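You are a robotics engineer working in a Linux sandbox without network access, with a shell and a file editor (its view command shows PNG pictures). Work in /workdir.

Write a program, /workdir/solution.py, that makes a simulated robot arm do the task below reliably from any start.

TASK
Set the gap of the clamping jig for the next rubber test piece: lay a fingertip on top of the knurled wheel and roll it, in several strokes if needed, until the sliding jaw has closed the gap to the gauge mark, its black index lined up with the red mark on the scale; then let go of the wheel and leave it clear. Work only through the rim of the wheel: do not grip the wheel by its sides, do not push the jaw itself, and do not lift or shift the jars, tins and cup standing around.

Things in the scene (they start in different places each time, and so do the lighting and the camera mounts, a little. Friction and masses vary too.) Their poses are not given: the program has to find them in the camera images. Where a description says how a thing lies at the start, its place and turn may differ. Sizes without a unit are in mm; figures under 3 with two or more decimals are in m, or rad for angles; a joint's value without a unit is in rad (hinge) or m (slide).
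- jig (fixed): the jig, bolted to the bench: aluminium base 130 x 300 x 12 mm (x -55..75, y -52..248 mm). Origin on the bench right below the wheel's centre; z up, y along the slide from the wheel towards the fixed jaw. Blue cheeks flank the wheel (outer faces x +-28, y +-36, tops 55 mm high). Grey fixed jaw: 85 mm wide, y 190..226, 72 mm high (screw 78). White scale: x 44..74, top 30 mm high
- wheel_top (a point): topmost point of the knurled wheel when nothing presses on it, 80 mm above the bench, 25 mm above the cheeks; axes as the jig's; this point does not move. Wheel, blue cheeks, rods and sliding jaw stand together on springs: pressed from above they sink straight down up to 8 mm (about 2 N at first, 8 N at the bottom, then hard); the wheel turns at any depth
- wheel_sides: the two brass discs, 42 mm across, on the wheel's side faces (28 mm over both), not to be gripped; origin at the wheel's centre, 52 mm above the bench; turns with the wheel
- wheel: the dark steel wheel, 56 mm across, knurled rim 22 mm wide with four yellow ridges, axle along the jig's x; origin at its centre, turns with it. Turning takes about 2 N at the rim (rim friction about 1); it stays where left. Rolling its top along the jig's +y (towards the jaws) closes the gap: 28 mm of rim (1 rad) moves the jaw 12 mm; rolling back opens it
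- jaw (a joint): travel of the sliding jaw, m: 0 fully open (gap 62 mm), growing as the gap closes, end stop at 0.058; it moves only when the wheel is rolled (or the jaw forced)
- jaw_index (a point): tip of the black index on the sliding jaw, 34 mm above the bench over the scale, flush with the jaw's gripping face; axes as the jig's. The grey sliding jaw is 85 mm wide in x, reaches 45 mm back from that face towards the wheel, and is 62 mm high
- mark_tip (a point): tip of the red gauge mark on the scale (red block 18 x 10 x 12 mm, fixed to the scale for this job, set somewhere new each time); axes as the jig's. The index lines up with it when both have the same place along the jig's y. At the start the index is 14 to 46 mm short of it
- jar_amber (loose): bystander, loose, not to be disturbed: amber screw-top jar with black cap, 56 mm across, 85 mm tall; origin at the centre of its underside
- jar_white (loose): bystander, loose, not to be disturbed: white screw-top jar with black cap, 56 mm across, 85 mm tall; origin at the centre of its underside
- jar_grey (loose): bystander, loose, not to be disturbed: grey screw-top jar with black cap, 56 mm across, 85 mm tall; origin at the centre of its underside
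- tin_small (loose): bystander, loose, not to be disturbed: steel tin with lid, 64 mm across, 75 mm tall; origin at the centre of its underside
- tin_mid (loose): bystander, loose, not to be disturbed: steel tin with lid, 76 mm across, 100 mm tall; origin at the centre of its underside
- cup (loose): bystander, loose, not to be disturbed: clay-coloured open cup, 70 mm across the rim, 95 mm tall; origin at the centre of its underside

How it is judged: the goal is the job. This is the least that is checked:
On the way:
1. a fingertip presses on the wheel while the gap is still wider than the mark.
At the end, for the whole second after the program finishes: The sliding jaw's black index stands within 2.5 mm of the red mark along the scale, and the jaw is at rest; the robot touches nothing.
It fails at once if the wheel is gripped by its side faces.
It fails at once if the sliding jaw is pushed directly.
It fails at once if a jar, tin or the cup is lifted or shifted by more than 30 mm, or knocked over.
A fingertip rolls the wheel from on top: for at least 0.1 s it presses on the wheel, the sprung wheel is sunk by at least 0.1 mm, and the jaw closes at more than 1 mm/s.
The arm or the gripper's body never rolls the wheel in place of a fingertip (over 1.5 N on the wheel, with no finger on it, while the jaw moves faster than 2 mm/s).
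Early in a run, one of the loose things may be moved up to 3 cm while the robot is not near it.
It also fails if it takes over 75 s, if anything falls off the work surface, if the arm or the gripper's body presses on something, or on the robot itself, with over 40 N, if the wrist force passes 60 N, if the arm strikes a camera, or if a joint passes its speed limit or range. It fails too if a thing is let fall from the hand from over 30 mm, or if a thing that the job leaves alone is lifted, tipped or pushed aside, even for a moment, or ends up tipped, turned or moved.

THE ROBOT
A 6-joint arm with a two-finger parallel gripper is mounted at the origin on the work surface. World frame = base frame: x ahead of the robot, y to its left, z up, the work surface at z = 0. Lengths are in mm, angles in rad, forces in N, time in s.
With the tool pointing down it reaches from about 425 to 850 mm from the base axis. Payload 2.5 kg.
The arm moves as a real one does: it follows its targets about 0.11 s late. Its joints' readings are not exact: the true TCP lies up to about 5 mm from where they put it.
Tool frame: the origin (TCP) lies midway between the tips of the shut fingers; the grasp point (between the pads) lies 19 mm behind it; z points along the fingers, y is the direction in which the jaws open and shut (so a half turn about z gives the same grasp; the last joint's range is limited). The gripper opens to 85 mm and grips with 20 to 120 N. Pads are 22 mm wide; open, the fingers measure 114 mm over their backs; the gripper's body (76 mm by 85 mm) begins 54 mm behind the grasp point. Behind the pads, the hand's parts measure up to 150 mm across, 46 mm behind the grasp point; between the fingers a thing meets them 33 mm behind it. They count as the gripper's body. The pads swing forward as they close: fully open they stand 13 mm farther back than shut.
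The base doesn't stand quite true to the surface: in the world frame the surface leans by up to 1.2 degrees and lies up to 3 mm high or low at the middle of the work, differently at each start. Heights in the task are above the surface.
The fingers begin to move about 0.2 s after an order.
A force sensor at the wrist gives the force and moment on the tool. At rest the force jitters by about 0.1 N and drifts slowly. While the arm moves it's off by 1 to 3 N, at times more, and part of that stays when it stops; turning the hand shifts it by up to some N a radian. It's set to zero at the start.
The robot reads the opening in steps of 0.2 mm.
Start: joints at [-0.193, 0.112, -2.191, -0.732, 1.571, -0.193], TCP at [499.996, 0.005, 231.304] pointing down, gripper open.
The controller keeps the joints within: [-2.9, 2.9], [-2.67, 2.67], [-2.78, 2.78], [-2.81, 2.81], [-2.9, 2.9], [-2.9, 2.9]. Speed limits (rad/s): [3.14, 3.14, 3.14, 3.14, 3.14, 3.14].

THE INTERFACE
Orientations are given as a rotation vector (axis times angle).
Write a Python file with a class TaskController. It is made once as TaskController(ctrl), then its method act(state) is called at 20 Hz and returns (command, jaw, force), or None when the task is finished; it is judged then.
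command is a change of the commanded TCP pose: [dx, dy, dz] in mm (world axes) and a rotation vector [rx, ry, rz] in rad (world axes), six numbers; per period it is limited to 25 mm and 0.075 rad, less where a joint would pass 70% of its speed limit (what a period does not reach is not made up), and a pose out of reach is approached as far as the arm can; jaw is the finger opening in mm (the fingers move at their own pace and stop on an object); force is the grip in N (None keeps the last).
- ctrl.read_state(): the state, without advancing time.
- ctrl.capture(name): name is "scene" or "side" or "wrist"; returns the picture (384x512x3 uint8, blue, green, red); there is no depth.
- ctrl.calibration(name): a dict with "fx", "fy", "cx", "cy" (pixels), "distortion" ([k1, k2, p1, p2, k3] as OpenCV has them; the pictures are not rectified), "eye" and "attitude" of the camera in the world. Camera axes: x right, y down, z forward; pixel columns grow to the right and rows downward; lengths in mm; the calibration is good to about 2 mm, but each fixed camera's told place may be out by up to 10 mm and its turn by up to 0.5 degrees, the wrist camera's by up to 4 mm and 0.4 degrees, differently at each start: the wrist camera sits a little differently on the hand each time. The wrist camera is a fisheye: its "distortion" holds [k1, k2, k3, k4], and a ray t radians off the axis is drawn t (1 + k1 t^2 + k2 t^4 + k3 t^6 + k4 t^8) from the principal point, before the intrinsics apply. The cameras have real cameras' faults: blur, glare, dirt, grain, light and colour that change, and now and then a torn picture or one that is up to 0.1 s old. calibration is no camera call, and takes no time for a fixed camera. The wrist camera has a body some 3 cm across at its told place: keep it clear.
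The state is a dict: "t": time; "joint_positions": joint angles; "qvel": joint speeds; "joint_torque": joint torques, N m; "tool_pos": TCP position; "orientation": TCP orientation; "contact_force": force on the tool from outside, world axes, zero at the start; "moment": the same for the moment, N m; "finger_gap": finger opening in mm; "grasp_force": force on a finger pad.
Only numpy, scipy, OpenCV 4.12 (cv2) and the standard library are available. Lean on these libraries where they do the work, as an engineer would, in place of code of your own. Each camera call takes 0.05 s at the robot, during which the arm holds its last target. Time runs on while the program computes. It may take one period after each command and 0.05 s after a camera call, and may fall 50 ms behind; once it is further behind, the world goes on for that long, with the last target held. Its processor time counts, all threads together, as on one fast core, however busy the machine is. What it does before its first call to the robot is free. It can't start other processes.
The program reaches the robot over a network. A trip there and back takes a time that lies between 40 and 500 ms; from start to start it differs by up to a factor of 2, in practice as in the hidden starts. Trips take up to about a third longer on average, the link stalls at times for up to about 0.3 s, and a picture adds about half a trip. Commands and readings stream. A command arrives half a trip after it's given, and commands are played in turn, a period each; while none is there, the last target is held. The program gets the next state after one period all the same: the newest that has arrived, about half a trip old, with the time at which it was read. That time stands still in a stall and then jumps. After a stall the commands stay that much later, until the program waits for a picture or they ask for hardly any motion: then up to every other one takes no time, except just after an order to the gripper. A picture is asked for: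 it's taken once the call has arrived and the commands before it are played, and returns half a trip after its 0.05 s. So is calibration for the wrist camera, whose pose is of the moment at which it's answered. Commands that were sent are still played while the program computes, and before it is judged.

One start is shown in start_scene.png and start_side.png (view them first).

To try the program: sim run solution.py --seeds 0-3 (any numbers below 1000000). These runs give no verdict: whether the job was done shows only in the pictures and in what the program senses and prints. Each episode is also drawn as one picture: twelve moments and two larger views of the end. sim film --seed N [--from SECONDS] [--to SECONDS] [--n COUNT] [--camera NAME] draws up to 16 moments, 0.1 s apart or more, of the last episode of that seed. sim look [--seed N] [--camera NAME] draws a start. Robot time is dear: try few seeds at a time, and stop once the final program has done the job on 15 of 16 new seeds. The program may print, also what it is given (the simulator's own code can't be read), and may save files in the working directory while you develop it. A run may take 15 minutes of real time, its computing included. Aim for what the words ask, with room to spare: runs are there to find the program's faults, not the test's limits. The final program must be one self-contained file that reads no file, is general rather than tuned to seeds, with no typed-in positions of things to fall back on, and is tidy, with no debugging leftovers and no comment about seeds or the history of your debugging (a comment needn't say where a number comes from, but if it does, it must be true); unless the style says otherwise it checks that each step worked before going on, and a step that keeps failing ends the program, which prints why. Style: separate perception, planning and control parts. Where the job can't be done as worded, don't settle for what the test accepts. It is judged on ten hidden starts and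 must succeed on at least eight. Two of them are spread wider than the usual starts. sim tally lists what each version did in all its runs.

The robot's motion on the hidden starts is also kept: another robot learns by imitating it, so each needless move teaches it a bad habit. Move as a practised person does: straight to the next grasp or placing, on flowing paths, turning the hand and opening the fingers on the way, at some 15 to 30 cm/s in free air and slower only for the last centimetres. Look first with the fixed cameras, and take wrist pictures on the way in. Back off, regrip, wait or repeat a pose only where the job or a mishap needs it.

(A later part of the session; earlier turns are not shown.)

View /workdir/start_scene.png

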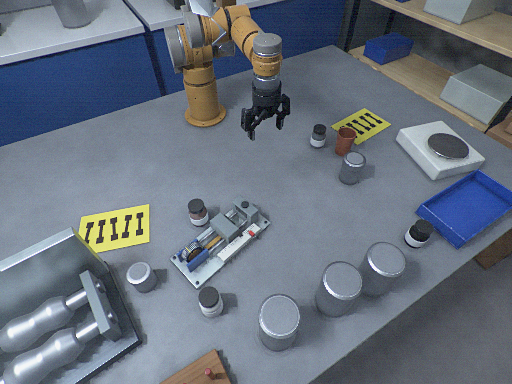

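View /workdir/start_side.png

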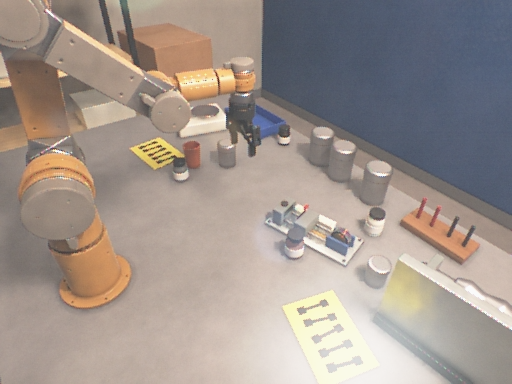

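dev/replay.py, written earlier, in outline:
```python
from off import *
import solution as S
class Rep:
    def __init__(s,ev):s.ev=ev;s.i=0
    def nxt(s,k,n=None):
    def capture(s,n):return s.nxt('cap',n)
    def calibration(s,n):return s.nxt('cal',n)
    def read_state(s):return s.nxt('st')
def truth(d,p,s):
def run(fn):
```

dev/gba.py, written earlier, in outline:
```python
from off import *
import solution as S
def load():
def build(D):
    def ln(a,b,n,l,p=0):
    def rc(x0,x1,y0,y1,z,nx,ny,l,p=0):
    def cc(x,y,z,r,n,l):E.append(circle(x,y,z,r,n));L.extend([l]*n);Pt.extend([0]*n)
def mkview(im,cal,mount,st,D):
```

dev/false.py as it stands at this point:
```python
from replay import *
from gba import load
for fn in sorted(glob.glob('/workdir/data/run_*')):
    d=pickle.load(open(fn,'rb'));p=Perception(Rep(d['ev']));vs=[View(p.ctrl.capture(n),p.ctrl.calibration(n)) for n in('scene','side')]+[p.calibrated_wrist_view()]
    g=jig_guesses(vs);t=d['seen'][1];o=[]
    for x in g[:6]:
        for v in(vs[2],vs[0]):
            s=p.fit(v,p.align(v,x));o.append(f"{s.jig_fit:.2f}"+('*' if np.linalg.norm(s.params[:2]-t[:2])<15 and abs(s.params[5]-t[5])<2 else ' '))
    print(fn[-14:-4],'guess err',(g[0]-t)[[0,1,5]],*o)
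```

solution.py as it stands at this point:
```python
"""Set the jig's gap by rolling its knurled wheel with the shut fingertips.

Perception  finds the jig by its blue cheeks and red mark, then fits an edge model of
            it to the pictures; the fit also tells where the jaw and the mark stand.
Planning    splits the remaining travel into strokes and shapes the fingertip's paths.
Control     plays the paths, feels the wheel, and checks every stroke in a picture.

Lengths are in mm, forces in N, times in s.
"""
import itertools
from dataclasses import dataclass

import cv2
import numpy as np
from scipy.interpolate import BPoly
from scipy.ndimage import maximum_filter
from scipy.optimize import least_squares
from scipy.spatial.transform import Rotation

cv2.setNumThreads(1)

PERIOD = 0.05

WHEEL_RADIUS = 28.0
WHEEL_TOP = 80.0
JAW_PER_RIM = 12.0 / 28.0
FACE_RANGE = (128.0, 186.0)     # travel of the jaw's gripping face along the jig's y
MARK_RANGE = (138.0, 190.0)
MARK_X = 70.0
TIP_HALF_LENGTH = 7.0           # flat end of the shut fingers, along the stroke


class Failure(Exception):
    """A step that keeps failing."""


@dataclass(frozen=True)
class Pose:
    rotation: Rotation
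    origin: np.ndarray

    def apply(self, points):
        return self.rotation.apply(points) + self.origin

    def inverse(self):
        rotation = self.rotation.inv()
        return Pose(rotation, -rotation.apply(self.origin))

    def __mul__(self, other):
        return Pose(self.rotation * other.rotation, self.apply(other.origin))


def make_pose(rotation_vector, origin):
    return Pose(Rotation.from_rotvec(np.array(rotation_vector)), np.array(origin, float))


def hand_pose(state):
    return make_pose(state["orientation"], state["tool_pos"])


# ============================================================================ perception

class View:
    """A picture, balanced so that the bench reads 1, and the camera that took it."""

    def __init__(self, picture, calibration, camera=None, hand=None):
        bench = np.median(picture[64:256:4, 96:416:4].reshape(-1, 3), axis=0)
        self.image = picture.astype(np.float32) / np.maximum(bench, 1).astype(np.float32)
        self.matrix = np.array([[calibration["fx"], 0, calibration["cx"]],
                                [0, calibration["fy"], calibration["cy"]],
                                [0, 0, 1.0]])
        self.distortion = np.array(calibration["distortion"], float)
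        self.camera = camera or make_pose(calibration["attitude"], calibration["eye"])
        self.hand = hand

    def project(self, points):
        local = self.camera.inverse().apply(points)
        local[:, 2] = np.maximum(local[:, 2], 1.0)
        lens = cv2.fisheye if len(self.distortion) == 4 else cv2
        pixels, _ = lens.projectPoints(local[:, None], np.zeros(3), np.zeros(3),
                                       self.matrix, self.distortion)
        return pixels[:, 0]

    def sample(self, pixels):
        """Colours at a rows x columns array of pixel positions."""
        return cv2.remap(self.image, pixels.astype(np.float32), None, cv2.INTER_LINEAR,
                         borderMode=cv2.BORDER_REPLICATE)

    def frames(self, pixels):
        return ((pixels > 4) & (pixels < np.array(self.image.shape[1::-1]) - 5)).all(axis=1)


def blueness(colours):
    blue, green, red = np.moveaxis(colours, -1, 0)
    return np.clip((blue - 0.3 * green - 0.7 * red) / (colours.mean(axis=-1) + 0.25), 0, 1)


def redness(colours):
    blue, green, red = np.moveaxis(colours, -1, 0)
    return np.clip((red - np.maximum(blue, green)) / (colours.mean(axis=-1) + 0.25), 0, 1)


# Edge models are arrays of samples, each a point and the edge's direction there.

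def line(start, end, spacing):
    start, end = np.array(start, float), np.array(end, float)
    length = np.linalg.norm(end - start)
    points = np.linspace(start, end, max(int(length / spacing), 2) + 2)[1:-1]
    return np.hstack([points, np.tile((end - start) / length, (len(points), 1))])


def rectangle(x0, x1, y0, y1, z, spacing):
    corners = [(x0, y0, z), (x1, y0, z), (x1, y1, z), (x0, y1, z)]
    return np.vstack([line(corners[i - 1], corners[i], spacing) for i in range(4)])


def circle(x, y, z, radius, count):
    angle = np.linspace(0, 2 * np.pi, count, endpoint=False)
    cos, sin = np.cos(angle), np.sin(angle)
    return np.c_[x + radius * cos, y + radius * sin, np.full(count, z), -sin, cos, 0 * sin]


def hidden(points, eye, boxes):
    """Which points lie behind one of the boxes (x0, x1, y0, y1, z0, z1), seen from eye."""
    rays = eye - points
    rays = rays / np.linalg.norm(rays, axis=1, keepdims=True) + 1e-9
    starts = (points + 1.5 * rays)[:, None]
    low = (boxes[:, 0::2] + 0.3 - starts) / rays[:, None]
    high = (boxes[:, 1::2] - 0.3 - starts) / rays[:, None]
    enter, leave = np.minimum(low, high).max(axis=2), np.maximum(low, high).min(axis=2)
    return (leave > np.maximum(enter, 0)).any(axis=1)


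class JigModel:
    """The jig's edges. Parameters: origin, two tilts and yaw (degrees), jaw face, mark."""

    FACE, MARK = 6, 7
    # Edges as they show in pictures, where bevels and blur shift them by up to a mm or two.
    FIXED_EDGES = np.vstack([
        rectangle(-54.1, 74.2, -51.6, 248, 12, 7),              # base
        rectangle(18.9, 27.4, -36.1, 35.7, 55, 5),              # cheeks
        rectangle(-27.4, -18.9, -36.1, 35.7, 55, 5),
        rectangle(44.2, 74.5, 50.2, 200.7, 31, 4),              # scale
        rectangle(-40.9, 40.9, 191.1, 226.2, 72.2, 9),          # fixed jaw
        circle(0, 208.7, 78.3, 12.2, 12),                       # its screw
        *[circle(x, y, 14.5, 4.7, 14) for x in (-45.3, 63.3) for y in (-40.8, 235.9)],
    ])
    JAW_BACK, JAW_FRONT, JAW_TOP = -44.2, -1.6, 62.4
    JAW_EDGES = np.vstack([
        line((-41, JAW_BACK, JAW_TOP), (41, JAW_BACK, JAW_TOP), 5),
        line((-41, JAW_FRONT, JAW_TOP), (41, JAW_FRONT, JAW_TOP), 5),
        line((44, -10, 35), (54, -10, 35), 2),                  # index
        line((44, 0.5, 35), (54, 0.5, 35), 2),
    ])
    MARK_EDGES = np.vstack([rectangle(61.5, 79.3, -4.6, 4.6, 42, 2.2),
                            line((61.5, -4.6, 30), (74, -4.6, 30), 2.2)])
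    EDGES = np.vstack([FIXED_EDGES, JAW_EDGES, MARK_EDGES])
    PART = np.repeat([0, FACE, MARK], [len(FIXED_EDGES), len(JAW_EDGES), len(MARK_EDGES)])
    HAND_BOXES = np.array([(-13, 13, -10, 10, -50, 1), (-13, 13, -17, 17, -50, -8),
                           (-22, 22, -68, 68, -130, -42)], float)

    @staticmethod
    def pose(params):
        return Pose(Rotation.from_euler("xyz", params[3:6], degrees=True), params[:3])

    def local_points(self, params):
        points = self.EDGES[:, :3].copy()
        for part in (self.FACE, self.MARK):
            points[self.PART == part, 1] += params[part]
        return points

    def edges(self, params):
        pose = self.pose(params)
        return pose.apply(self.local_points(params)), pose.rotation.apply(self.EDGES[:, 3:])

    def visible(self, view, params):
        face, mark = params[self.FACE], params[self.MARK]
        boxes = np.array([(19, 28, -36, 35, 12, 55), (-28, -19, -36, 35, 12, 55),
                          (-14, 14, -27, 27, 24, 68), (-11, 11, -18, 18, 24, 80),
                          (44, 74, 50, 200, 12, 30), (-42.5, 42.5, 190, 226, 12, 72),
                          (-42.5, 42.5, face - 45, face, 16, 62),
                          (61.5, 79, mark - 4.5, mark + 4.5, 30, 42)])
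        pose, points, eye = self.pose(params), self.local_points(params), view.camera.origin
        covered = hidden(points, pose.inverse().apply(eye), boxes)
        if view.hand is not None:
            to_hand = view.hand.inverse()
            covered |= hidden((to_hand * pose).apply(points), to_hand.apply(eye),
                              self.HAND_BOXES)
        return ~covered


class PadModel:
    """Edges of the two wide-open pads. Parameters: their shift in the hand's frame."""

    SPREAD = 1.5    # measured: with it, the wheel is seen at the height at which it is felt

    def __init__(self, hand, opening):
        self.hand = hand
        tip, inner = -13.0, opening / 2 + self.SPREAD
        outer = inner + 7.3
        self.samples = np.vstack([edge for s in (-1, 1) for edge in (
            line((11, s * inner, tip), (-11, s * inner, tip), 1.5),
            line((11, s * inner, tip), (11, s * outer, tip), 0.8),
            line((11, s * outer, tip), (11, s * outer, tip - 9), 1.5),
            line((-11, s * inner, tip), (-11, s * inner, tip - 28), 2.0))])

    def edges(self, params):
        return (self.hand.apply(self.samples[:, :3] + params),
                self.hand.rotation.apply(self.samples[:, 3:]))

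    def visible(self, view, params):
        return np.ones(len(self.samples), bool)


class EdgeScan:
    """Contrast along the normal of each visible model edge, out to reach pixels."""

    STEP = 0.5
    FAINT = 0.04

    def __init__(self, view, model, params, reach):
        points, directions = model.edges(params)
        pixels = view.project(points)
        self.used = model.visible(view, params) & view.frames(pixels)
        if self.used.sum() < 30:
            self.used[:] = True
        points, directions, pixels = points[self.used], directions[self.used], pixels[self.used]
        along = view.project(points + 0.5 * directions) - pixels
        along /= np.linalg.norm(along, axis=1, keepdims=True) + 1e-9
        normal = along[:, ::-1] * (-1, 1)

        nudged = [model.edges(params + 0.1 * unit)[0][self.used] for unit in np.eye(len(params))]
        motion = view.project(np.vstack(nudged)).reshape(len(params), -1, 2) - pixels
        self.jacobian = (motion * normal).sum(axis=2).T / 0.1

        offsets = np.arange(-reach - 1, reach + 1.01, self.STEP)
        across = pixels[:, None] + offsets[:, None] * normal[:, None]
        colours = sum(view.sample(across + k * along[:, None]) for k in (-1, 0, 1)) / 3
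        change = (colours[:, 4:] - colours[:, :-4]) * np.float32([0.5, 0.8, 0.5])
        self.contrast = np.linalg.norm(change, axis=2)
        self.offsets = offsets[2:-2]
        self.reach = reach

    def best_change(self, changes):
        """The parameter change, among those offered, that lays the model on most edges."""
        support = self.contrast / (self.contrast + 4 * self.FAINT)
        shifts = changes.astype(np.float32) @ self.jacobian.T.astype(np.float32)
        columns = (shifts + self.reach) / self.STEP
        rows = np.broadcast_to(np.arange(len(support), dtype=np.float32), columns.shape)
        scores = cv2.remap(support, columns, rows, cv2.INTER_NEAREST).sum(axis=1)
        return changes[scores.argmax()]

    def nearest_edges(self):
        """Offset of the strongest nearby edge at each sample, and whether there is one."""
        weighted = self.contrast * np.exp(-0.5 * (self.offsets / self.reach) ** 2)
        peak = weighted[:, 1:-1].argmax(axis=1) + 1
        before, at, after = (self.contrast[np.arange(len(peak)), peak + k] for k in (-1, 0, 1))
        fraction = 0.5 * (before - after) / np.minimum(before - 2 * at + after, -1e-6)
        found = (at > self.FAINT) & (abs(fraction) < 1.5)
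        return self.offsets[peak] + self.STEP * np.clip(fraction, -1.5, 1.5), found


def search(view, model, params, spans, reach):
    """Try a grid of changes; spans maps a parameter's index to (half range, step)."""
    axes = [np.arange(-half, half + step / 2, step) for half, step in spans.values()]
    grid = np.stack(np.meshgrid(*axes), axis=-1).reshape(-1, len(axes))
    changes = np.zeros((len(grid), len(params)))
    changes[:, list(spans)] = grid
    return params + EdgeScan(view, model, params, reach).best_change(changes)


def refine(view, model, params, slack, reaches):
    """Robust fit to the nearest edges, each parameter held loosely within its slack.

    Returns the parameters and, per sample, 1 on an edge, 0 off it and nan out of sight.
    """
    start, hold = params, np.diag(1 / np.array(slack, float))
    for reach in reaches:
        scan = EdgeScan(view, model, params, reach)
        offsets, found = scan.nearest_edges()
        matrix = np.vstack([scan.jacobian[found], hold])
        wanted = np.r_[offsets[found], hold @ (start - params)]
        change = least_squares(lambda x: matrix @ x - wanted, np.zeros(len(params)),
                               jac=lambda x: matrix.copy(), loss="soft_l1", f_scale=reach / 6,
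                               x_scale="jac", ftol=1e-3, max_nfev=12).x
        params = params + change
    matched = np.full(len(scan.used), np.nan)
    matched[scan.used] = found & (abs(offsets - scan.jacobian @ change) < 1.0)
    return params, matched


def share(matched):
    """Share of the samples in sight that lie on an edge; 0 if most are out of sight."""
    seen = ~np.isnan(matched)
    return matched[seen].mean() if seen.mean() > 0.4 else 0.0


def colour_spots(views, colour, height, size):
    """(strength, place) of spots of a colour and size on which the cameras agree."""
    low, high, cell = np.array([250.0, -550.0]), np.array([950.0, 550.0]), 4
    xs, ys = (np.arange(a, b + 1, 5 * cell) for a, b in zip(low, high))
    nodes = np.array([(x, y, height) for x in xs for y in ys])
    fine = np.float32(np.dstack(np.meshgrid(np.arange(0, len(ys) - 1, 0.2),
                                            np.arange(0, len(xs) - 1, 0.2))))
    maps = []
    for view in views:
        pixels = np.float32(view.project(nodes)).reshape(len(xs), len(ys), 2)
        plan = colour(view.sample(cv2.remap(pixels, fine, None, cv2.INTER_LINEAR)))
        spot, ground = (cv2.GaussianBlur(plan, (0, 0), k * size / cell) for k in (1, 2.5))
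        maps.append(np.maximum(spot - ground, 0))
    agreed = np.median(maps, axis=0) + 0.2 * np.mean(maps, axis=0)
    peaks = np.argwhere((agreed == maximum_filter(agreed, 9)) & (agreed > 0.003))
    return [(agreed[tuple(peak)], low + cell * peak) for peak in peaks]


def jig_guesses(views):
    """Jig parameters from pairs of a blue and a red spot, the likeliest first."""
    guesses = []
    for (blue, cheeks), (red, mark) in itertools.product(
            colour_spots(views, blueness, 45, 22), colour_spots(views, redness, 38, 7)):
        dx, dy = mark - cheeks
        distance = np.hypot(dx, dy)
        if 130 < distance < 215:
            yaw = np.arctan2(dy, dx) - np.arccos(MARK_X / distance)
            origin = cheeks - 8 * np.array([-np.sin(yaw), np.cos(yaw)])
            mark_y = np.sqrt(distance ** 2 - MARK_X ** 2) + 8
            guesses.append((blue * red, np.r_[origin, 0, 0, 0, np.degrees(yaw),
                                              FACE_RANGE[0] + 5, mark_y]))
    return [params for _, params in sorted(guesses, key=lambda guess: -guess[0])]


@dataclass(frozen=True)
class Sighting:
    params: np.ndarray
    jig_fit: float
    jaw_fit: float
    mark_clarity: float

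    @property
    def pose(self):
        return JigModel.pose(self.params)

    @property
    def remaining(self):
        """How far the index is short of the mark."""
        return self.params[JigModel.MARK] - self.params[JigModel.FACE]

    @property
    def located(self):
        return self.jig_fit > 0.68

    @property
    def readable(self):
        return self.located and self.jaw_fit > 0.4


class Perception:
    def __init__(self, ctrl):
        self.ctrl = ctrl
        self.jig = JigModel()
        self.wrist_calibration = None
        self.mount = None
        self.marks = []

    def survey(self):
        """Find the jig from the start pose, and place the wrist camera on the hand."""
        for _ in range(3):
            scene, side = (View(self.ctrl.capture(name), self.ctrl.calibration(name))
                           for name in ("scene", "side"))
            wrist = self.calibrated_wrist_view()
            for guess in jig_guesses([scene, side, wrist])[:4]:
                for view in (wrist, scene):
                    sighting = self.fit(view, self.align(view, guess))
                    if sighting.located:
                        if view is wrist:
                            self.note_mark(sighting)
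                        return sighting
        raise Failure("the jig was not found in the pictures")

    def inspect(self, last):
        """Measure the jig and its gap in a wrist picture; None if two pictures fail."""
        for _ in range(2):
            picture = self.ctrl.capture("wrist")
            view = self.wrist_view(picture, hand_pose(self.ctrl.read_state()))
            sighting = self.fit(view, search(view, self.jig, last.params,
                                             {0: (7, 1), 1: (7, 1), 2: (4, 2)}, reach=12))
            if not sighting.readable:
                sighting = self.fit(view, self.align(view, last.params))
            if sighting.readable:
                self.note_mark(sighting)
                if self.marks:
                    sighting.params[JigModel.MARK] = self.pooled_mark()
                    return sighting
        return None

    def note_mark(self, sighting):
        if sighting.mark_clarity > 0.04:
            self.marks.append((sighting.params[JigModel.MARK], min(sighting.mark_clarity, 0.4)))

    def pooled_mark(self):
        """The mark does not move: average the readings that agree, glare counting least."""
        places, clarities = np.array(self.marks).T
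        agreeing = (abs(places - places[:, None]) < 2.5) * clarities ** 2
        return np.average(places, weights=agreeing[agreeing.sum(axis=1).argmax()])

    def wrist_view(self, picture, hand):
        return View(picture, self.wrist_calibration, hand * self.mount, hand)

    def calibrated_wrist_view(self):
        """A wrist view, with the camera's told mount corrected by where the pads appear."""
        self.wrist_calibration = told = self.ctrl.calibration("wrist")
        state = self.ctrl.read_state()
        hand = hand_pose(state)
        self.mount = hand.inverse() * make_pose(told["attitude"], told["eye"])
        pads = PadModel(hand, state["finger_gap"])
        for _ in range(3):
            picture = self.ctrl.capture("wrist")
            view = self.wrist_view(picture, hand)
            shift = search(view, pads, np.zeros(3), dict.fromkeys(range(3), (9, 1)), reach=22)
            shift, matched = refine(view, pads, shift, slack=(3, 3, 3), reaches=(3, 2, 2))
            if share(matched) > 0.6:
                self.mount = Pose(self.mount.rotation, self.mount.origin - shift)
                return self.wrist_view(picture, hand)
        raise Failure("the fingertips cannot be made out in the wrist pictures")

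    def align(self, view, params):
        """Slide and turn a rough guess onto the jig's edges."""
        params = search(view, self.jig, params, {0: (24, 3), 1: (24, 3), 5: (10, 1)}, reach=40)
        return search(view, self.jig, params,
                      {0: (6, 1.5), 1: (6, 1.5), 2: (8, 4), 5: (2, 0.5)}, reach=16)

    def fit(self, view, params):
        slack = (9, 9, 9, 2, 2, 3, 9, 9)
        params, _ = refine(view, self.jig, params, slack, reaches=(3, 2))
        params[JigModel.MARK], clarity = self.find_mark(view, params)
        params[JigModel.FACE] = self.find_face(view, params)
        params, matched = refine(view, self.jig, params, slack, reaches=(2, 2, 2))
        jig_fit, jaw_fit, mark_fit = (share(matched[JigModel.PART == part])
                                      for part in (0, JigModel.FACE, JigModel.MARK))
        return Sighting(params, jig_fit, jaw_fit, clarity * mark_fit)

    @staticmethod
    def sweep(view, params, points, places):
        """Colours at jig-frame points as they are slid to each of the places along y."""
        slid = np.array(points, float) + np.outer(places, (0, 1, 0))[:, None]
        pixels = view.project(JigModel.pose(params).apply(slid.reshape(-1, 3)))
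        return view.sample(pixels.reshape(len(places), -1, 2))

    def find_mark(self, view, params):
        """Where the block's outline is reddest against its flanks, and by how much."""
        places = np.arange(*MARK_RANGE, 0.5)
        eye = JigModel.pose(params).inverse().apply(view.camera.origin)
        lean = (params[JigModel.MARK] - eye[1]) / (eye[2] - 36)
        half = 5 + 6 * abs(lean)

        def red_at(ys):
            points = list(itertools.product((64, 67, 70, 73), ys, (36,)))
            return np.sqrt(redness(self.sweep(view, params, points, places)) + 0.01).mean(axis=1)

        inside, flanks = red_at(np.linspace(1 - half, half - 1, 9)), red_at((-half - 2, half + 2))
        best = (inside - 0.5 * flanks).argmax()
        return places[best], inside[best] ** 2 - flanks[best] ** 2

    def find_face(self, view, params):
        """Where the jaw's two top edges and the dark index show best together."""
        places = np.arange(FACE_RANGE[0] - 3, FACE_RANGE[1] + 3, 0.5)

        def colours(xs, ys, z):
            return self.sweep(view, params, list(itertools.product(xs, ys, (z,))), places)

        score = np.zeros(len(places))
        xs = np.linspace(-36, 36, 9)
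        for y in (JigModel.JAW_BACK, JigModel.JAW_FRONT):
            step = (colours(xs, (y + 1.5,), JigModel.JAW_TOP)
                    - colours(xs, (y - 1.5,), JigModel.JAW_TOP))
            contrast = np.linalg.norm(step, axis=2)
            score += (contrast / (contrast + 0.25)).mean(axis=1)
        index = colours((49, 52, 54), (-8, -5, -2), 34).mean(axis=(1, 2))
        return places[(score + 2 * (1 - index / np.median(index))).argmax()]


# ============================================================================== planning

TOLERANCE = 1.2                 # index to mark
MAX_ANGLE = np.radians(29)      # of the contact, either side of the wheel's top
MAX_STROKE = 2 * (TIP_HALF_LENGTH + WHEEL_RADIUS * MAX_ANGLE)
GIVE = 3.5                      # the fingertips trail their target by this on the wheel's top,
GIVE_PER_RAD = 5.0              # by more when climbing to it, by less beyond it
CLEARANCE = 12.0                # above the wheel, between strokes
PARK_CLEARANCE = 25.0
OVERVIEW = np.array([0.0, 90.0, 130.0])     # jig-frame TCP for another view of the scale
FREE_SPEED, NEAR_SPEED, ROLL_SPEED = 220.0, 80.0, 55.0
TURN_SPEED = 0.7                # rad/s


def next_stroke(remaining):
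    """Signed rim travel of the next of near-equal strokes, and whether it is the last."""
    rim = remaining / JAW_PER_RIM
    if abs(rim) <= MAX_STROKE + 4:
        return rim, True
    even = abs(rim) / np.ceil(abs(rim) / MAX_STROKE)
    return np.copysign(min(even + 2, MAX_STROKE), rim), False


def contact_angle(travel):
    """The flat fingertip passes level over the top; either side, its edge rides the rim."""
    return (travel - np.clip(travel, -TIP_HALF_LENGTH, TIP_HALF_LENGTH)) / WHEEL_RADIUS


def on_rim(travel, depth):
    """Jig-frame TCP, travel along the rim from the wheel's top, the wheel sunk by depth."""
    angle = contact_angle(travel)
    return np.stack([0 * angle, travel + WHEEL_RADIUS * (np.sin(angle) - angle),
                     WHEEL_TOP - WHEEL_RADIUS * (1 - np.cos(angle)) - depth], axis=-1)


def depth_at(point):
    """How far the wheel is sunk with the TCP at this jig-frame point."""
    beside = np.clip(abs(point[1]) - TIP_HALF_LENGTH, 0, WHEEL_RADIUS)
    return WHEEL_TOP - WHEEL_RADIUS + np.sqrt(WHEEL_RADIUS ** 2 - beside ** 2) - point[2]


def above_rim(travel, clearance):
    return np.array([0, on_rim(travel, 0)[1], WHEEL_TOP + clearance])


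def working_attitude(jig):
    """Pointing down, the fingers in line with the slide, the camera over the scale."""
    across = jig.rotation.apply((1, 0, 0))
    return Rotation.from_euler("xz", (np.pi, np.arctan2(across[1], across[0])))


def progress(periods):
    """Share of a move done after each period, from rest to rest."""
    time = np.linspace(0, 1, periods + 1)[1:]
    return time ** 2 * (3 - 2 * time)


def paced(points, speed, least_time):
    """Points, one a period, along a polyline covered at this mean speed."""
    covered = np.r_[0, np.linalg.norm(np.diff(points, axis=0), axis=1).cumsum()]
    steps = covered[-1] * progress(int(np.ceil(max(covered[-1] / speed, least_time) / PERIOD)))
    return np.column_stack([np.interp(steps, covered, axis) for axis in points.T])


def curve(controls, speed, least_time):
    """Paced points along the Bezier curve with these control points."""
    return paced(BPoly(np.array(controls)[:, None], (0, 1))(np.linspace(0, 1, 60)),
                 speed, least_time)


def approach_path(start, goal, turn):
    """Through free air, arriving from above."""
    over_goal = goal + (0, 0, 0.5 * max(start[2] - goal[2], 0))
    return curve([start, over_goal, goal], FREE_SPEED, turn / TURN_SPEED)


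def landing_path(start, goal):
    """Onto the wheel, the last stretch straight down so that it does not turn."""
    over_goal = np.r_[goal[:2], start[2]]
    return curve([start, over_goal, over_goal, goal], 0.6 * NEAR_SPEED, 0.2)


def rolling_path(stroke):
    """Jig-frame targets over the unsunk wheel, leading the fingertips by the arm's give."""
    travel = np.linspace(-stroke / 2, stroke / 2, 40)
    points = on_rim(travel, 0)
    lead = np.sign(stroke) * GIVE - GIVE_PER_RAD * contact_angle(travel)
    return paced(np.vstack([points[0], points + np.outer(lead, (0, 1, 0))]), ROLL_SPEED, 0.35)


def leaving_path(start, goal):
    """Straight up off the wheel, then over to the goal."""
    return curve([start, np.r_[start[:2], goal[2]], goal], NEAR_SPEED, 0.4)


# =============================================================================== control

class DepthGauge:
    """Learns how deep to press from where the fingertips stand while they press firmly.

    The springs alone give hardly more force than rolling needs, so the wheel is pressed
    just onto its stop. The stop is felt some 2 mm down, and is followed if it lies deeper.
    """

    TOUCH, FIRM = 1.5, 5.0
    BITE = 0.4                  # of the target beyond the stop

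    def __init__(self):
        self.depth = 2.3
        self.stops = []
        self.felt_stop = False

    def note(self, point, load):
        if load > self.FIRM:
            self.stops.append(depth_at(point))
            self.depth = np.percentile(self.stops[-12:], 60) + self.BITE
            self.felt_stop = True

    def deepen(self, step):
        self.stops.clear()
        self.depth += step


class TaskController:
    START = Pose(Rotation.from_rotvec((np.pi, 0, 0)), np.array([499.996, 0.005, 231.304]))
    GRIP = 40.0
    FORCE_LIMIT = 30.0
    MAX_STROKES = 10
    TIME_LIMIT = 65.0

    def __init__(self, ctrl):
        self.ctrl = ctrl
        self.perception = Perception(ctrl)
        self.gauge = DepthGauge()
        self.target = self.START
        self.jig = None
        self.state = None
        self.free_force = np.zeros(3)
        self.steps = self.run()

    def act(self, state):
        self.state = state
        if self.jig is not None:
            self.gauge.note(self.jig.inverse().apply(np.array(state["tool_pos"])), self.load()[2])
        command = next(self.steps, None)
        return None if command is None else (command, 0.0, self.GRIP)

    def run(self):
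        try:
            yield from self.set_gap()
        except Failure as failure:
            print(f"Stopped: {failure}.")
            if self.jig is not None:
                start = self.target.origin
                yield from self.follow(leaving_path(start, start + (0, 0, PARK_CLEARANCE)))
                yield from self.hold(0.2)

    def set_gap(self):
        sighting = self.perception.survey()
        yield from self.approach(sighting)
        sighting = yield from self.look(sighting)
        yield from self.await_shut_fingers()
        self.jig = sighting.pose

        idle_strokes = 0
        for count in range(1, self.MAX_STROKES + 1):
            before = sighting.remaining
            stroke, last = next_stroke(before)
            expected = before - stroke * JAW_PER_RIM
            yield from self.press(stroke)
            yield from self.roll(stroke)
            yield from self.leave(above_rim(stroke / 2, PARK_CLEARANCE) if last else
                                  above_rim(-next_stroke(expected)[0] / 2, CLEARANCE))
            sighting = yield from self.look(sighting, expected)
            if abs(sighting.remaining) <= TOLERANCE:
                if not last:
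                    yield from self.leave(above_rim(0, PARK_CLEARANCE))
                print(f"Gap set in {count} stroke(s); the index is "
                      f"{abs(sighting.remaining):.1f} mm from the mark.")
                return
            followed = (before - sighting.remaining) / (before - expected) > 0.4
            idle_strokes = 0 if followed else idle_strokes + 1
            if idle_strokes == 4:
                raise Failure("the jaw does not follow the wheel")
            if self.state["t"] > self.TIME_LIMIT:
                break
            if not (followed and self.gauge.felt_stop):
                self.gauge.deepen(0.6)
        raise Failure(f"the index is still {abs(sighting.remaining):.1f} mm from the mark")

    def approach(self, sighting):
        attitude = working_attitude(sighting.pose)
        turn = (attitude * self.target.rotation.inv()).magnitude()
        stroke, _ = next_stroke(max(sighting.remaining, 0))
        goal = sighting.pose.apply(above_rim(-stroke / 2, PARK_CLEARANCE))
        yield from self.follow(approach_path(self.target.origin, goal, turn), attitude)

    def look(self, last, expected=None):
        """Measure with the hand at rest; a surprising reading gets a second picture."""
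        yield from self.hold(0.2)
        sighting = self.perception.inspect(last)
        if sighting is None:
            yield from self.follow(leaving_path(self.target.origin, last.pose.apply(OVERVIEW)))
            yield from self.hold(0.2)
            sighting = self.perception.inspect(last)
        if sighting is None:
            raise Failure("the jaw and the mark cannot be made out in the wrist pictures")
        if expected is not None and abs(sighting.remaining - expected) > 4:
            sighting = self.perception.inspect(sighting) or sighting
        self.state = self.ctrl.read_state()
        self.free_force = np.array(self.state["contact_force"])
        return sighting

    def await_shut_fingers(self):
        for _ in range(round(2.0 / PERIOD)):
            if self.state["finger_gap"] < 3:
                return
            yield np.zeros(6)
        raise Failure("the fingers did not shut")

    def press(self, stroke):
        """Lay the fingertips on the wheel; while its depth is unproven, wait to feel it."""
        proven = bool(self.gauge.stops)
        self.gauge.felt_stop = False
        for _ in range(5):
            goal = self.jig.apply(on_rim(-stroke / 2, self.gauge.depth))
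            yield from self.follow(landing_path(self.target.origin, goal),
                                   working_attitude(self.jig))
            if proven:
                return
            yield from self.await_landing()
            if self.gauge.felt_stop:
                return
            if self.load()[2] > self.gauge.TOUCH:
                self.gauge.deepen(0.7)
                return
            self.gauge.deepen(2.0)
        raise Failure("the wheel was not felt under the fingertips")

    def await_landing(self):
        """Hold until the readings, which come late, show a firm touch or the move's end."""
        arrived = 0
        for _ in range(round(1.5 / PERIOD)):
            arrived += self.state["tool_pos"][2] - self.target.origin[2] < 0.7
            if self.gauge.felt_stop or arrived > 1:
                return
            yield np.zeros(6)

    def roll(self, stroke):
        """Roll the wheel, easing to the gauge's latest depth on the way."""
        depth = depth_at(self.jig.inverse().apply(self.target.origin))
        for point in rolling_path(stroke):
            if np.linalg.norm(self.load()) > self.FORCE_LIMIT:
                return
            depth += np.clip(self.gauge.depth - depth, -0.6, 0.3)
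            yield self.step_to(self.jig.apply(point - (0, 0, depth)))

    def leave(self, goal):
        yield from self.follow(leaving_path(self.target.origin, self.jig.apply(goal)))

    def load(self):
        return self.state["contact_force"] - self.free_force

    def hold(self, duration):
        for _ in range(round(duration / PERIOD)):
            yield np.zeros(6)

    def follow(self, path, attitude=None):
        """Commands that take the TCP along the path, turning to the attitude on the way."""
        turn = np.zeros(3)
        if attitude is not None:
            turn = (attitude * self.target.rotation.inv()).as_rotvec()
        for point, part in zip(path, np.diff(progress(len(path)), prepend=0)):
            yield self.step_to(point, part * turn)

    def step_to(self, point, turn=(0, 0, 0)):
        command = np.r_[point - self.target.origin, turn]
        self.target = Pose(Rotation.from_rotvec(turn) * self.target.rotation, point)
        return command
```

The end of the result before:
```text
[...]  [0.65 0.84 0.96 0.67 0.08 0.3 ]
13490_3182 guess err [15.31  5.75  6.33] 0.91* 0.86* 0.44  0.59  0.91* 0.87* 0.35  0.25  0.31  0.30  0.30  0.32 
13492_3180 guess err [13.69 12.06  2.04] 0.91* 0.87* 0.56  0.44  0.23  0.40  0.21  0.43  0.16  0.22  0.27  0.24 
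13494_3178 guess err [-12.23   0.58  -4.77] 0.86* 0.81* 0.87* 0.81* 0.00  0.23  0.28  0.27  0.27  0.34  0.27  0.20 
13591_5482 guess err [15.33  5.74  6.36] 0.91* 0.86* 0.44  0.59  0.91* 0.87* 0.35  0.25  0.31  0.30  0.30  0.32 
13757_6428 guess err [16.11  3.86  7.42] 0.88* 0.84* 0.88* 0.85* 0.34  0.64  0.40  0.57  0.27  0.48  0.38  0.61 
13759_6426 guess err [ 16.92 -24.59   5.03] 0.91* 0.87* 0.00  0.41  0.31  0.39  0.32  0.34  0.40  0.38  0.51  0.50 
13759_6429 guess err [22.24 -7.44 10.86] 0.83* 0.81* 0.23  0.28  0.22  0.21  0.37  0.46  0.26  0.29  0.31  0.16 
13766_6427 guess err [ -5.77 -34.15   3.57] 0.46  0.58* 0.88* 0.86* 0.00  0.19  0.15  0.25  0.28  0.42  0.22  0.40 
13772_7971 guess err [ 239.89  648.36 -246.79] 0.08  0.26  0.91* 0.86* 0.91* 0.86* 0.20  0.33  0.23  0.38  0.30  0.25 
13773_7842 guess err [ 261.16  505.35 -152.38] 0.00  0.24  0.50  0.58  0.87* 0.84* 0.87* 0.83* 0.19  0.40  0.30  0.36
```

```bash
cd /workdir/dev; cat > dbg.py <<'E'
from replay import *
from gba import load
for fn,cal,mount,pics,seen in load():
  if fn[-8:-4] in('7971','3180'):
    p=Perception(None);p.mount=mount;p.wrist_calibration=cal;im,st=pics[1];v=p.wrist_view(im,hand_pose(st));s=p.fit(v,p.align(v,seen[1]));print(show(s),np.median(im[64:256:4,96:416:4].reshape(-1,3),0),p.find_mark(v,s.params))
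    y=np.arange(150,190,2.);c=p.sweep(v,s.params,[(70,0,36)],y)[:,0];print(np.c_[y,c,redness(c)].T)
E
python3 dbg.py
```

```text
[ 537.92 -198.3    -9.97    1.41    0.34  -21.68  138.23  181.31] rem 43.08 fit 0.84 0.62 0.00 [170. 173. 173.] (np.float64(181.5), np.float32(0.008428772))
[[150.   152.   154.   156.   158.   160.   162.   164.   166.   168.   170.   172.   174.   176.   178.   180.   182.   184.   186.   188.  ]
 [  1.43   1.34   1.28   1.25   1.2    1.12   1.06   1.05   1.06   1.08   1.14   1.28   1.34   1.35   1.39   1.46   1.49   1.5    1.49   1.5 ]
 [  1.44   1.34   1.27   1.25   1.19   1.11   1.03   1.     0.99   0.99   1.04   1.19   1.28   1.29   1.33   1.4    1.45   1.47   1.47   1.47]
 [  1.47   1.38   1.3    1.26   1.21   1.14   1.07   1.04   1.05   1.05   1.12   1.29   1.4    1.43   1.43   1.47   1.47   1.47   1.47   1.47]
 [  0.02   0.02   0.02   0.01   0.01   0.01   0.     0.     0.     0.     0.     0.01   0.04   0.05   0.03   0.     0.     0.     0.     0.  ]]
[ 641.13 -261.98   -3.2     0.77    0.63   13.84  132.11  172.84] rem 40.73 fit 0.78 0.57 0.01 [191. 180. 182.] (np.float64(173.5), np.float32(0.013073644))
[[150.   152.   154.   156.   158.   160.   162.   164.   166.   168.   170.   172.   174.   176.   178.   180.   182.   184.   186.   188.  ]
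 [  1.32   1.29   1.22   1.19   1.18   1.15   1.09   1.04   1.01   1.     1.02   1.06   1.16   1.26   1.27   1.28   1.3    1.33   1.34   1.34]
 [  1.41   1.37   1.29   1.25   1.23   1.19   1.14   1.07   1.02   1.     0.99   1.02   1.13   1.25   1.29   1.3    1.34   1.39   1.41   1.41]
 [  1.4    1.38   1.31   1.25   1.22   1.19   1.13   1.07   1.02   1.01   1.01   1.05   1.17   1.32   1.37   1.38   1.39   1.4    1.4    1.4 ]
 [  0.     0.01   0.01   0.     0.     0.     0.     0.     0.     0.     0.     0.     0.01   0.04   0.05   0.05   0.03   0.01   0.     0.  ]]
```

```bash
cd /workdir; python3 - <<'E'
s=open('solution.py').read()
def rep(a,b):
    global s
    assert s.count(a)==1,a
    s=s.replace(a,b)
rep("""        spot, ground = (cv2.GaussianBlur(plan, (0, 0), k * size / cell) for k in (1, 2.5))
        maps.append(np.maximum(spot - ground, 0))
""","""        width = int(size / cell) // 2 * 2 + 1
        spots = cv2.morphologyEx(plan, cv2.MORPH_TOPHAT, np.ones((width, width), np.uint8))
        blur, wider = (cv2.GaussianBlur(image, (0, 0), k * (8 + size / 6) / cell)
                       for image, k in ((spots, 1), (plan, 3)))
        maps.append(np.maximum(blur - 1.5 * wider, 0))
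""")
rep("colour_spots(views, blueness, 45, 22), colour_spots(views, redness, 38, 7)","colour_spots(views, blueness, 38, 80), colour_spots(views, redness, 34, 28)")
rep("agreed > 0.003","agreed > 0.001")
open('solution.py','w').write(s)
E
cd dev; cat > false.py <<'E'
from replay import *
A=[]
for fn in sorted(glob.glob('/workdir/data/run_*')):
    d=pickle.load(open(fn,'rb'));p=Perception(Rep(d['ev']));vs=[View(p.ctrl.capture(n),p.ctrl.calibration(n)) for n in('scene','side')]+[p.calibrated_wrist_view()]
    t0=time.process_time();g=jig_guesses(vs);t0=time.process_time()-t0;t=d['seen'][0];o=[]
    for x in g[:4]:
        for v in(vs[2],vs[0]):
            s=p.fit(v,p.align(v,x));o.append(f"{s.jig_fit:.2f}"+('*' if np.linalg.norm(s.params[:2]-t[:2])<15 and abs(s.params[5]-t[5])<2 else ' '))
    top=lambda *a:np.round(sorted([s for s,_ in colour_spots(vs,*a)])[::-1][:3],3).tolist()
    print(fn[-14:-4],len(g),round(t0,2),'guess err',(g[0]-t)[[0,1,5]],*o)
E
OMP_NUM_THREADS=1 python3 false.py
```

```text
13490_3182 47 0.05 guess err [17.24  8.76  6.41] 0.91* 0.86* 0.91* 0.88* 0.48  0.59  0.31  0.42 
13492_3180 19 0.04 guess err [15.83 12.36  2.81] 0.91* 0.87* 0.22  0.38  0.24  0.36  0.25  0.41 
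13494_3178 42 0.04 guess err [-7.64  1.97 -3.26] 0.87* 0.81* 0.75* 0.80* 0.44  0.40  0.42  0.51 
13591_5482 47 0.04 guess err [17.24  8.76  6.41] 0.91* 0.86* 0.91* 0.88* 0.48  0.59  0.31  0.42 
13757_6428 60 0.04 guess err [17.26  5.04  6.09] 0.88* 0.85* 0.88* 0.85* 0.31  0.55  0.44  0.55 
13759_6426 26 0.04 guess err [ 16.16 -16.37   3.41] 0.90* 0.86* 0.33  0.47  0.24  0.43  0.33  0.37 
13759_6429 31 0.04 guess err [20.64 -7.02  8.17] 0.84* 0.80* 0.39  0.37  0.23  0.25  0.00  0.48 
13766_6427 35 0.03 guess err [16.7   6.86  9.8 ] 0.86* 0.86* 0.86* 0.86* 0.22  0.41  0.25  0.40 
13772_7971 41 0.03 guess err [ 3.95 21.09  5.56] 0.91* 0.87* 0.92* 0.87* 0.22  0.37  0.23  0.35 
13773_7842 33 0.03 guess err [-11.     7.99  -4.29] 0.87* 0.82* 0.87* 0.82* 0.87* 0.84* 0.24  0.43
```

```bash
cd /workdir; python3 - <<'E'
s=open('solution.py').read()
a="""        params = search(view, self.jig, params, {0: (24, 3), 1: (24, 3), 5: (10, 1)}, reach=40)
"""
assert a in s
s=s.replace(a,"""        params = search(view, self.jig, params, {0: (33, 3), 1: (33, 3), 5: (14, 1)}, reach=50)
""").replace("jig_fit > 0.68","jig_fit > 0.7").replace("wrist])[:4]","wrist])[:6]")
open('solution.py','w').write(s)
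E
(cd dev; OMP_NUM_THREADS=1 python3 false.py); mkdir -p data/old; sim run dev/wrap.py --seeds 10-15 | grep -v drawn
```

```text
13490_3182 47 0.04 guess err [17.24  8.76  6.41] 0.91* 0.86* 0.91* 0.86* 0.43  0.59  0.31  0.42 
13492_3180 19 0.03 guess err [15.83 12.36  2.81] 0.91* 0.87* 0.22  0.38  0.28  0.36  0.25  0.42 
13494_3178 42 0.04 guess err [-7.64  1.97 -3.26] 0.87* 0.81* 0.87* 0.80* 0.44  0.40  0.42  0.48 
13591_5482 47 0.03 guess err [17.24  8.76  6.41] 0.91* 0.86* 0.91* 0.86* 0.43  0.59  0.31  0.42 
13757_6428 60 0.03 guess err [17.26  5.04  6.09] 0.88* 0.85* 0.88* 0.85* 0.32  0.59  0.33  0.55 
13759_6426 26 0.03 guess err [ 16.16 -16.37   3.41] 0.90* 0.86* 0.33  0.47  0.25  0.40  0.31  0.46 
13759_6429 31 0.03 guess err [20.64 -7.02  8.17] 0.84* 0.80* 0.30  0.40  0.23  0.25  0.00  0.48 
13766_6427 35 0.03 guess err [16.7   6.86  9.8 ] 0.86* 0.85* 0.86* 0.86* 0.27  0.41  0.28  0.33 
13772_7971 41 0.03 guess err [ 3.95 21.09  5.56] 0.91* 0.87* 0.92* 0.87* 0.24  0.37  0.27  0.35 
13773_7842 33 0.03 guess err [-11.     7.99  -4.29] 0.87* 0.82* 0.87* 0.82* 0.87* 0.84* 0.36  0.39 
seed 10: ran (9.6 s, 0.12 s of it while the program computed)
  peaks (forces smoothed over 0.04 s; joint_speed as a share of its limit): {'wrist_N': 17.15, 'joint_speed': 0.21}
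  printed:
    survey t=0.78 [ 497.54 -189.51   -4.16    0.21    1.52  -18.36  131.8   160.75] rem 28.95 fit 0.93 0.74 0.43
    inspect t=2.41 [ 500.78 -189.36   -0.89    0.75    1.27  -18.53  133.67  161.14] rem 27.46 fit 0.85 1.00 0.35
      roll 34.0 -> jaw 14.59 depth 3.00 load [-2.47  1.41  2.51]
       loads 3 2 3 3 2 3 3 3 3 4 9 10 11 10 8 9 8 2 2 2
    inspect t=5.09 [ 499.28 -188.67   -2.22    0.8     1.12  -18.47  149.18  161.3 ] rem 12.12 fit 0.86 0.89 0.37
      roll 28.3 -> jaw 12.12 depth 3.33 load [0.52 0.12 0.51]
       loads 7 6 6 8 11 13 14 13 12 10 8 5 3 2
    inspect t=6.86 [ 498.05 -188.71   -2.62    0.83    1.51  -18.46  162.28  161.36] rem -0.92 fit 0.85 1.00 0.38
    Gap set in 2 stroke(s); the index is 0.9 mm from the mark.
    done t 6.8583 mount [  84.91   12.64 -146.97] pictures 6
    /workdir/data/run_14188_12911.pkl
seed 11: ran (16.85 s, 0.12 s of it while the program computed)
  peaks (forces smoothed over 0.04 s; joint_speed as a share of its limit): {'wrist_N': 23.53, 'joint_speed': 0.29}
  printed:
    survey t=0.78 [572.68 -75.71  -7.96  -0.07  -0.29 -24.59 132.33 174.01] rem 41.68 fit 0.92 0.50 0.28
    inspect t=2.07 [573.41 -74.95  -4.59  -0.37  -0.27 -24.65 132.42 173.93] rem 41.52 fit 0.86 0.75 0.36
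      roll 34.3 -> jaw 14.70 depth 3.00 load [-2.36  0.24  3.29]
       loads 3 3 4 4 4 3 4 6 10 12 17 16 8 4 4 3 3 3 3 3 3 3 3
    inspect t=4.58 [573.26 -74.88  -5.08  -0.43  -0.31 -24.62 147.7  174.12] rem 26.42 fit 0.84 0.64 0.35
      roll 32.8 -> jaw 14.06 depth 3.22 load [ 0.1  -1.05  0.22]
       loads 4 8 8 9 14 18 20 16 10 10 8 4 4 3 3 3
    inspect t=6.61 [573.21 -74.96  -5.03  -0.42  -0.13 -24.62 162.56 174.04] rem 11.48 fit 0.86 0.68 0.40
      roll 26.8 -> jaw 11.48 depth 3.14 load [ 0.39 -0.54 -0.16]
       loads 2 6 10 12 13 13 12 11 10 8 4 3 3 2
    inspect t=8.34 [572.37 -75.9   -7.23   0.63   0.06 -24.76 176.45 174.29] rem -2.16 fit 0.86 0.90 0.43
      roll -5.0 -> jaw -2.16 depth 2.84 load [-0.41  0.22 -0.14]
       loads 2 3 3 9 10 9 10 12 13 13 12 2
    inspect t=10.28 [573.08 -74.92  -6.01  -0.07  -0.18 -24.72 172.42 174.27] rem 1.85 fit 0.84 0.83 0.40
      roll 4.3 -> jaw 1.85 depth 2.73 load [-0.83  0.36 -0.44]
       loads 3 8 8 8 7 5 4 4 4 2
    inspect t=12.04 [572.52 -75.33  -6.35   0.01   0.03 -24.68 175.88 174.3 ] rem -1.59 fit 0.86 0.80 0.44
      roll -3.7 -> jaw -1.59 depth 2.67 load [-0.56 -0.36 -0.41]
       loads 2 3 9 10 8 9 11 13 14 14 4
    inspect t=13.83 [572.46 -74.82  -6.58   0.02   0.1  -24.68 173.22 174.3 ] rem 1.09 fit 0.84 0.98 0.41
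    Gap set in 6 stroke(s); the index is 1.1 mm from the mark.
    done t 13.8333 mount [  85.82    8.89 -146.1 ] pictures 10
    /workdir/data/run_14194_12909.pkl
seed 12: ran (10.95 s, 0.1 s of it while the program computed)
  peaks (forces smoothed over 0.04 s; joint_speed as a share of its limit): {'wrist_N': 30.52, 'joint_speed': 0.34}
  printed:
    survey t=0.81 [545.88  -7.15  -4.23   0.17  -0.22 -17.09 129.52 163.56] rem 34.04 fit 0.94 0.81 0.27
       loads 2
    inspect t=1.89 [546.26  -7.38  -2.98   0.31  -0.29 -17.21 129.8  163.28] rem 33.47 fit 0.87 0.62 0.48
      roll 41.1 -> jaw 17.59 depth 1.25 load [-2.93 -0.08  5.78]
       loads 2 6 8 8 8 12 12 12 12 12 12 13 14 18 23 24 21 14 12 8 7 6 3 2
    inspect t=4.42 [546.38  -7.45  -2.24   0.19  -0.16 -17.08 148.01 163.22] rem 15.21 fit 0.90 0.76 0.45
      roll 35.5 -> jaw 15.21 depth 1.53 load [0.06 0.07 0.29]
       loads 7 10 11 11 17 22 23 21 13 10 8 3
    inspect t=6.11 [546.11  -8.35  -2.99   0.48  -0.41 -17.21 160.47 163.26] rem 2.78 fit 0.86 0.59 0.51
      roll 6.5 -> jaw 2.78 depth 1.39 load [-0.15  0.59 -0.23]
       loads 2 3 10 13 13 13 12 10 10 9 9
    inspect t=8.17 [545.93  -8.02  -3.01   0.38  -0.18 -17.16 163.49 163.26] rem -0.22 fit 0.87 0.70 0.53
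    Gap set in 3 stroke(s); the index is 0.2 mm from the mark.
    done t 8.1667 mount [  80.99   10.41 -142.55] pictures 7
    /workdir/data/run_14190_12910.pkl
seed 13: ran (10.77 s, 0.08 s of it while the program computed)
  peaks (forces smoothed over 0.04 s; joint_speed as a share of its limit): {'wrist_N': 20.96, 'joint_speed': 0.24}
  printed:
    survey t=0.66 [ 566.1  -141.35   -4.91    0.27    0.71  -12.68  134.33  173.13] rem 38.80 fit 0.89 0.90 0.41
    inspect t=2.11 [ 566.83 -139.73   -3.48    0.49    0.94  -12.82  134.47  173.14] rem 38.67 fit 0.82 0.82 0.20
      roll 32.1 -> jaw 13.75 depth 3.00 load [-2.27  0.93  4.01]
       loads 2 3 4 4 4 4 4 4 6 10 14 16 15 13 13 11 7 4 3 3 2
    inspect t=4.50 [ 566.65 -140.05   -3.83    0.58    1.    -12.85  149.51  173.34] rem 23.83 fit 0.81 0.79 0.24
      roll 29.8 -> jaw 12.77 depth 2.62 load [-0.4   0.5  -0.13]
       loads 4 3 4 6 11 13 14 13 11 10 6 2 3 2
    inspect t=6.34 [ 566.66 -139.86   -3.51    0.44    1.14  -12.84  163.04  173.48] rem 10.44 fit 0.84 0.80 0.25
      roll 24.4 -> jaw 10.44 depth 2.58 load [-0.43 -0.61 -0.71]
       loads 4 6 6 8 11 13 12 11 9 7 3 2
    inspect t=7.97 [ 565.07 -139.99   -4.35    0.36    1.26  -12.8   174.28  173.53] rem -0.75 fit 0.89 0.78 0.20
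    Gap set in 3 stroke(s); the index is 0.8 mm from the mark.
    done t 7.9667 mount [  82.51    8.02 -143.19] pictures 7
    /workdir/data/run_14189_12912.pkl
seed 14: ran (8.73 s, 0.14 s of it while the program computed)
  peaks (forces smoothed over 0.04 s; joint_speed as a share of its limit): {'wrist_N': 10.4, 'joint_speed': 0.32}
  printed:
    survey t=0.73 [486.02 -71.26  -6.24   0.89   0.38  17.89 141.71 168.48] rem 26.77 fit 0.91 0.88 0.34
    inspect t=1.97 [487.57 -69.33  -3.7    0.5   -0.03  18.05 141.33 167.88] rem 26.55 fit 0.86 0.65 0.45
      roll 33.0 -> jaw 14.13 depth 1.40 load [-1.57 -0.37  7.14]
       loads 2 2 7 7 8 7 7 7 5 7 8 9 8 8 9 7 6 3 3 3
    inspect t=4.27 [487.17 -69.41  -4.16   0.51   0.05  17.97 156.01 167.82] rem 11.81 fit 0.84 0.72 0.47
      roll 27.6 -> jaw 11.81 depth 1.31 load [ 0.07 -0.57  0.52]
       loads 4 7 5 5 8 9 8 8 8 8 6 3 2
    inspect t=5.98 [487.49 -70.36  -4.83   0.74  -0.31  17.93 168.9  167.85] rem -1.04 fit 0.81 0.88 0.43
    Gap set in 2 stroke(s); the index is 1.0 mm from the mark.
    done t 5.9833 mount [  84.25    9.08 -144.26] pictures 6
    /workdir/data/run_14198_14382.pkl
seed 15: ran (9.34 s, 0.11 s of it while the program computed)
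  peaks (forces smoothed over 0.04 s; joint_speed as a share of its limit): {'wrist_N': 30.2, 'joint_speed': 0.22}
  printed:
    survey t=0.83 [ 509.69 -171.67   -9.07    0.98    0.36  -23.91  132.36  161.87] rem 29.51 fit 0.93 0.90 0.18
    inspect t=2.42 [ 512.69 -169.82   -9.95    2.11    0.43  -24.13  133.79  161.44] rem 27.65 fit 0.85 0.90 0.34
      roll 34.3 -> jaw 14.68 depth -0.39 load [-3.86  2.48  7.53]
       loads 2 8 13 16 17 17 17 17 12 14 13 15 18 20 23 23 19 16 6 3 2 2
    inspect t=4.79 [ 512.44 -170.01   -9.55    1.87    0.54  -24.06  148.27  161.51] rem 13.24 fit 0.87 0.79 0.29
      roll 30.9 -> jaw 13.24 depth -0.05 load [ 0.06 -0.62  1.84]
       loads 2 3 4 10 11 10 16 20 19 18 16 12 6 3 3 2 2
    inspect t=6.53 [ 512.29 -170.95   -9.53    1.98    0.26  -24.12  162.28  161.44] rem -0.84 fit 0.84 0.87 0.46
    Gap set in 2 stroke(s); the index is 0.8 mm from the mark.
    done t 6.525 mount [  81.72   13.81 -142.53] pictures 6
    /workdir/data/run_14199_14499.pkl
6 run
```

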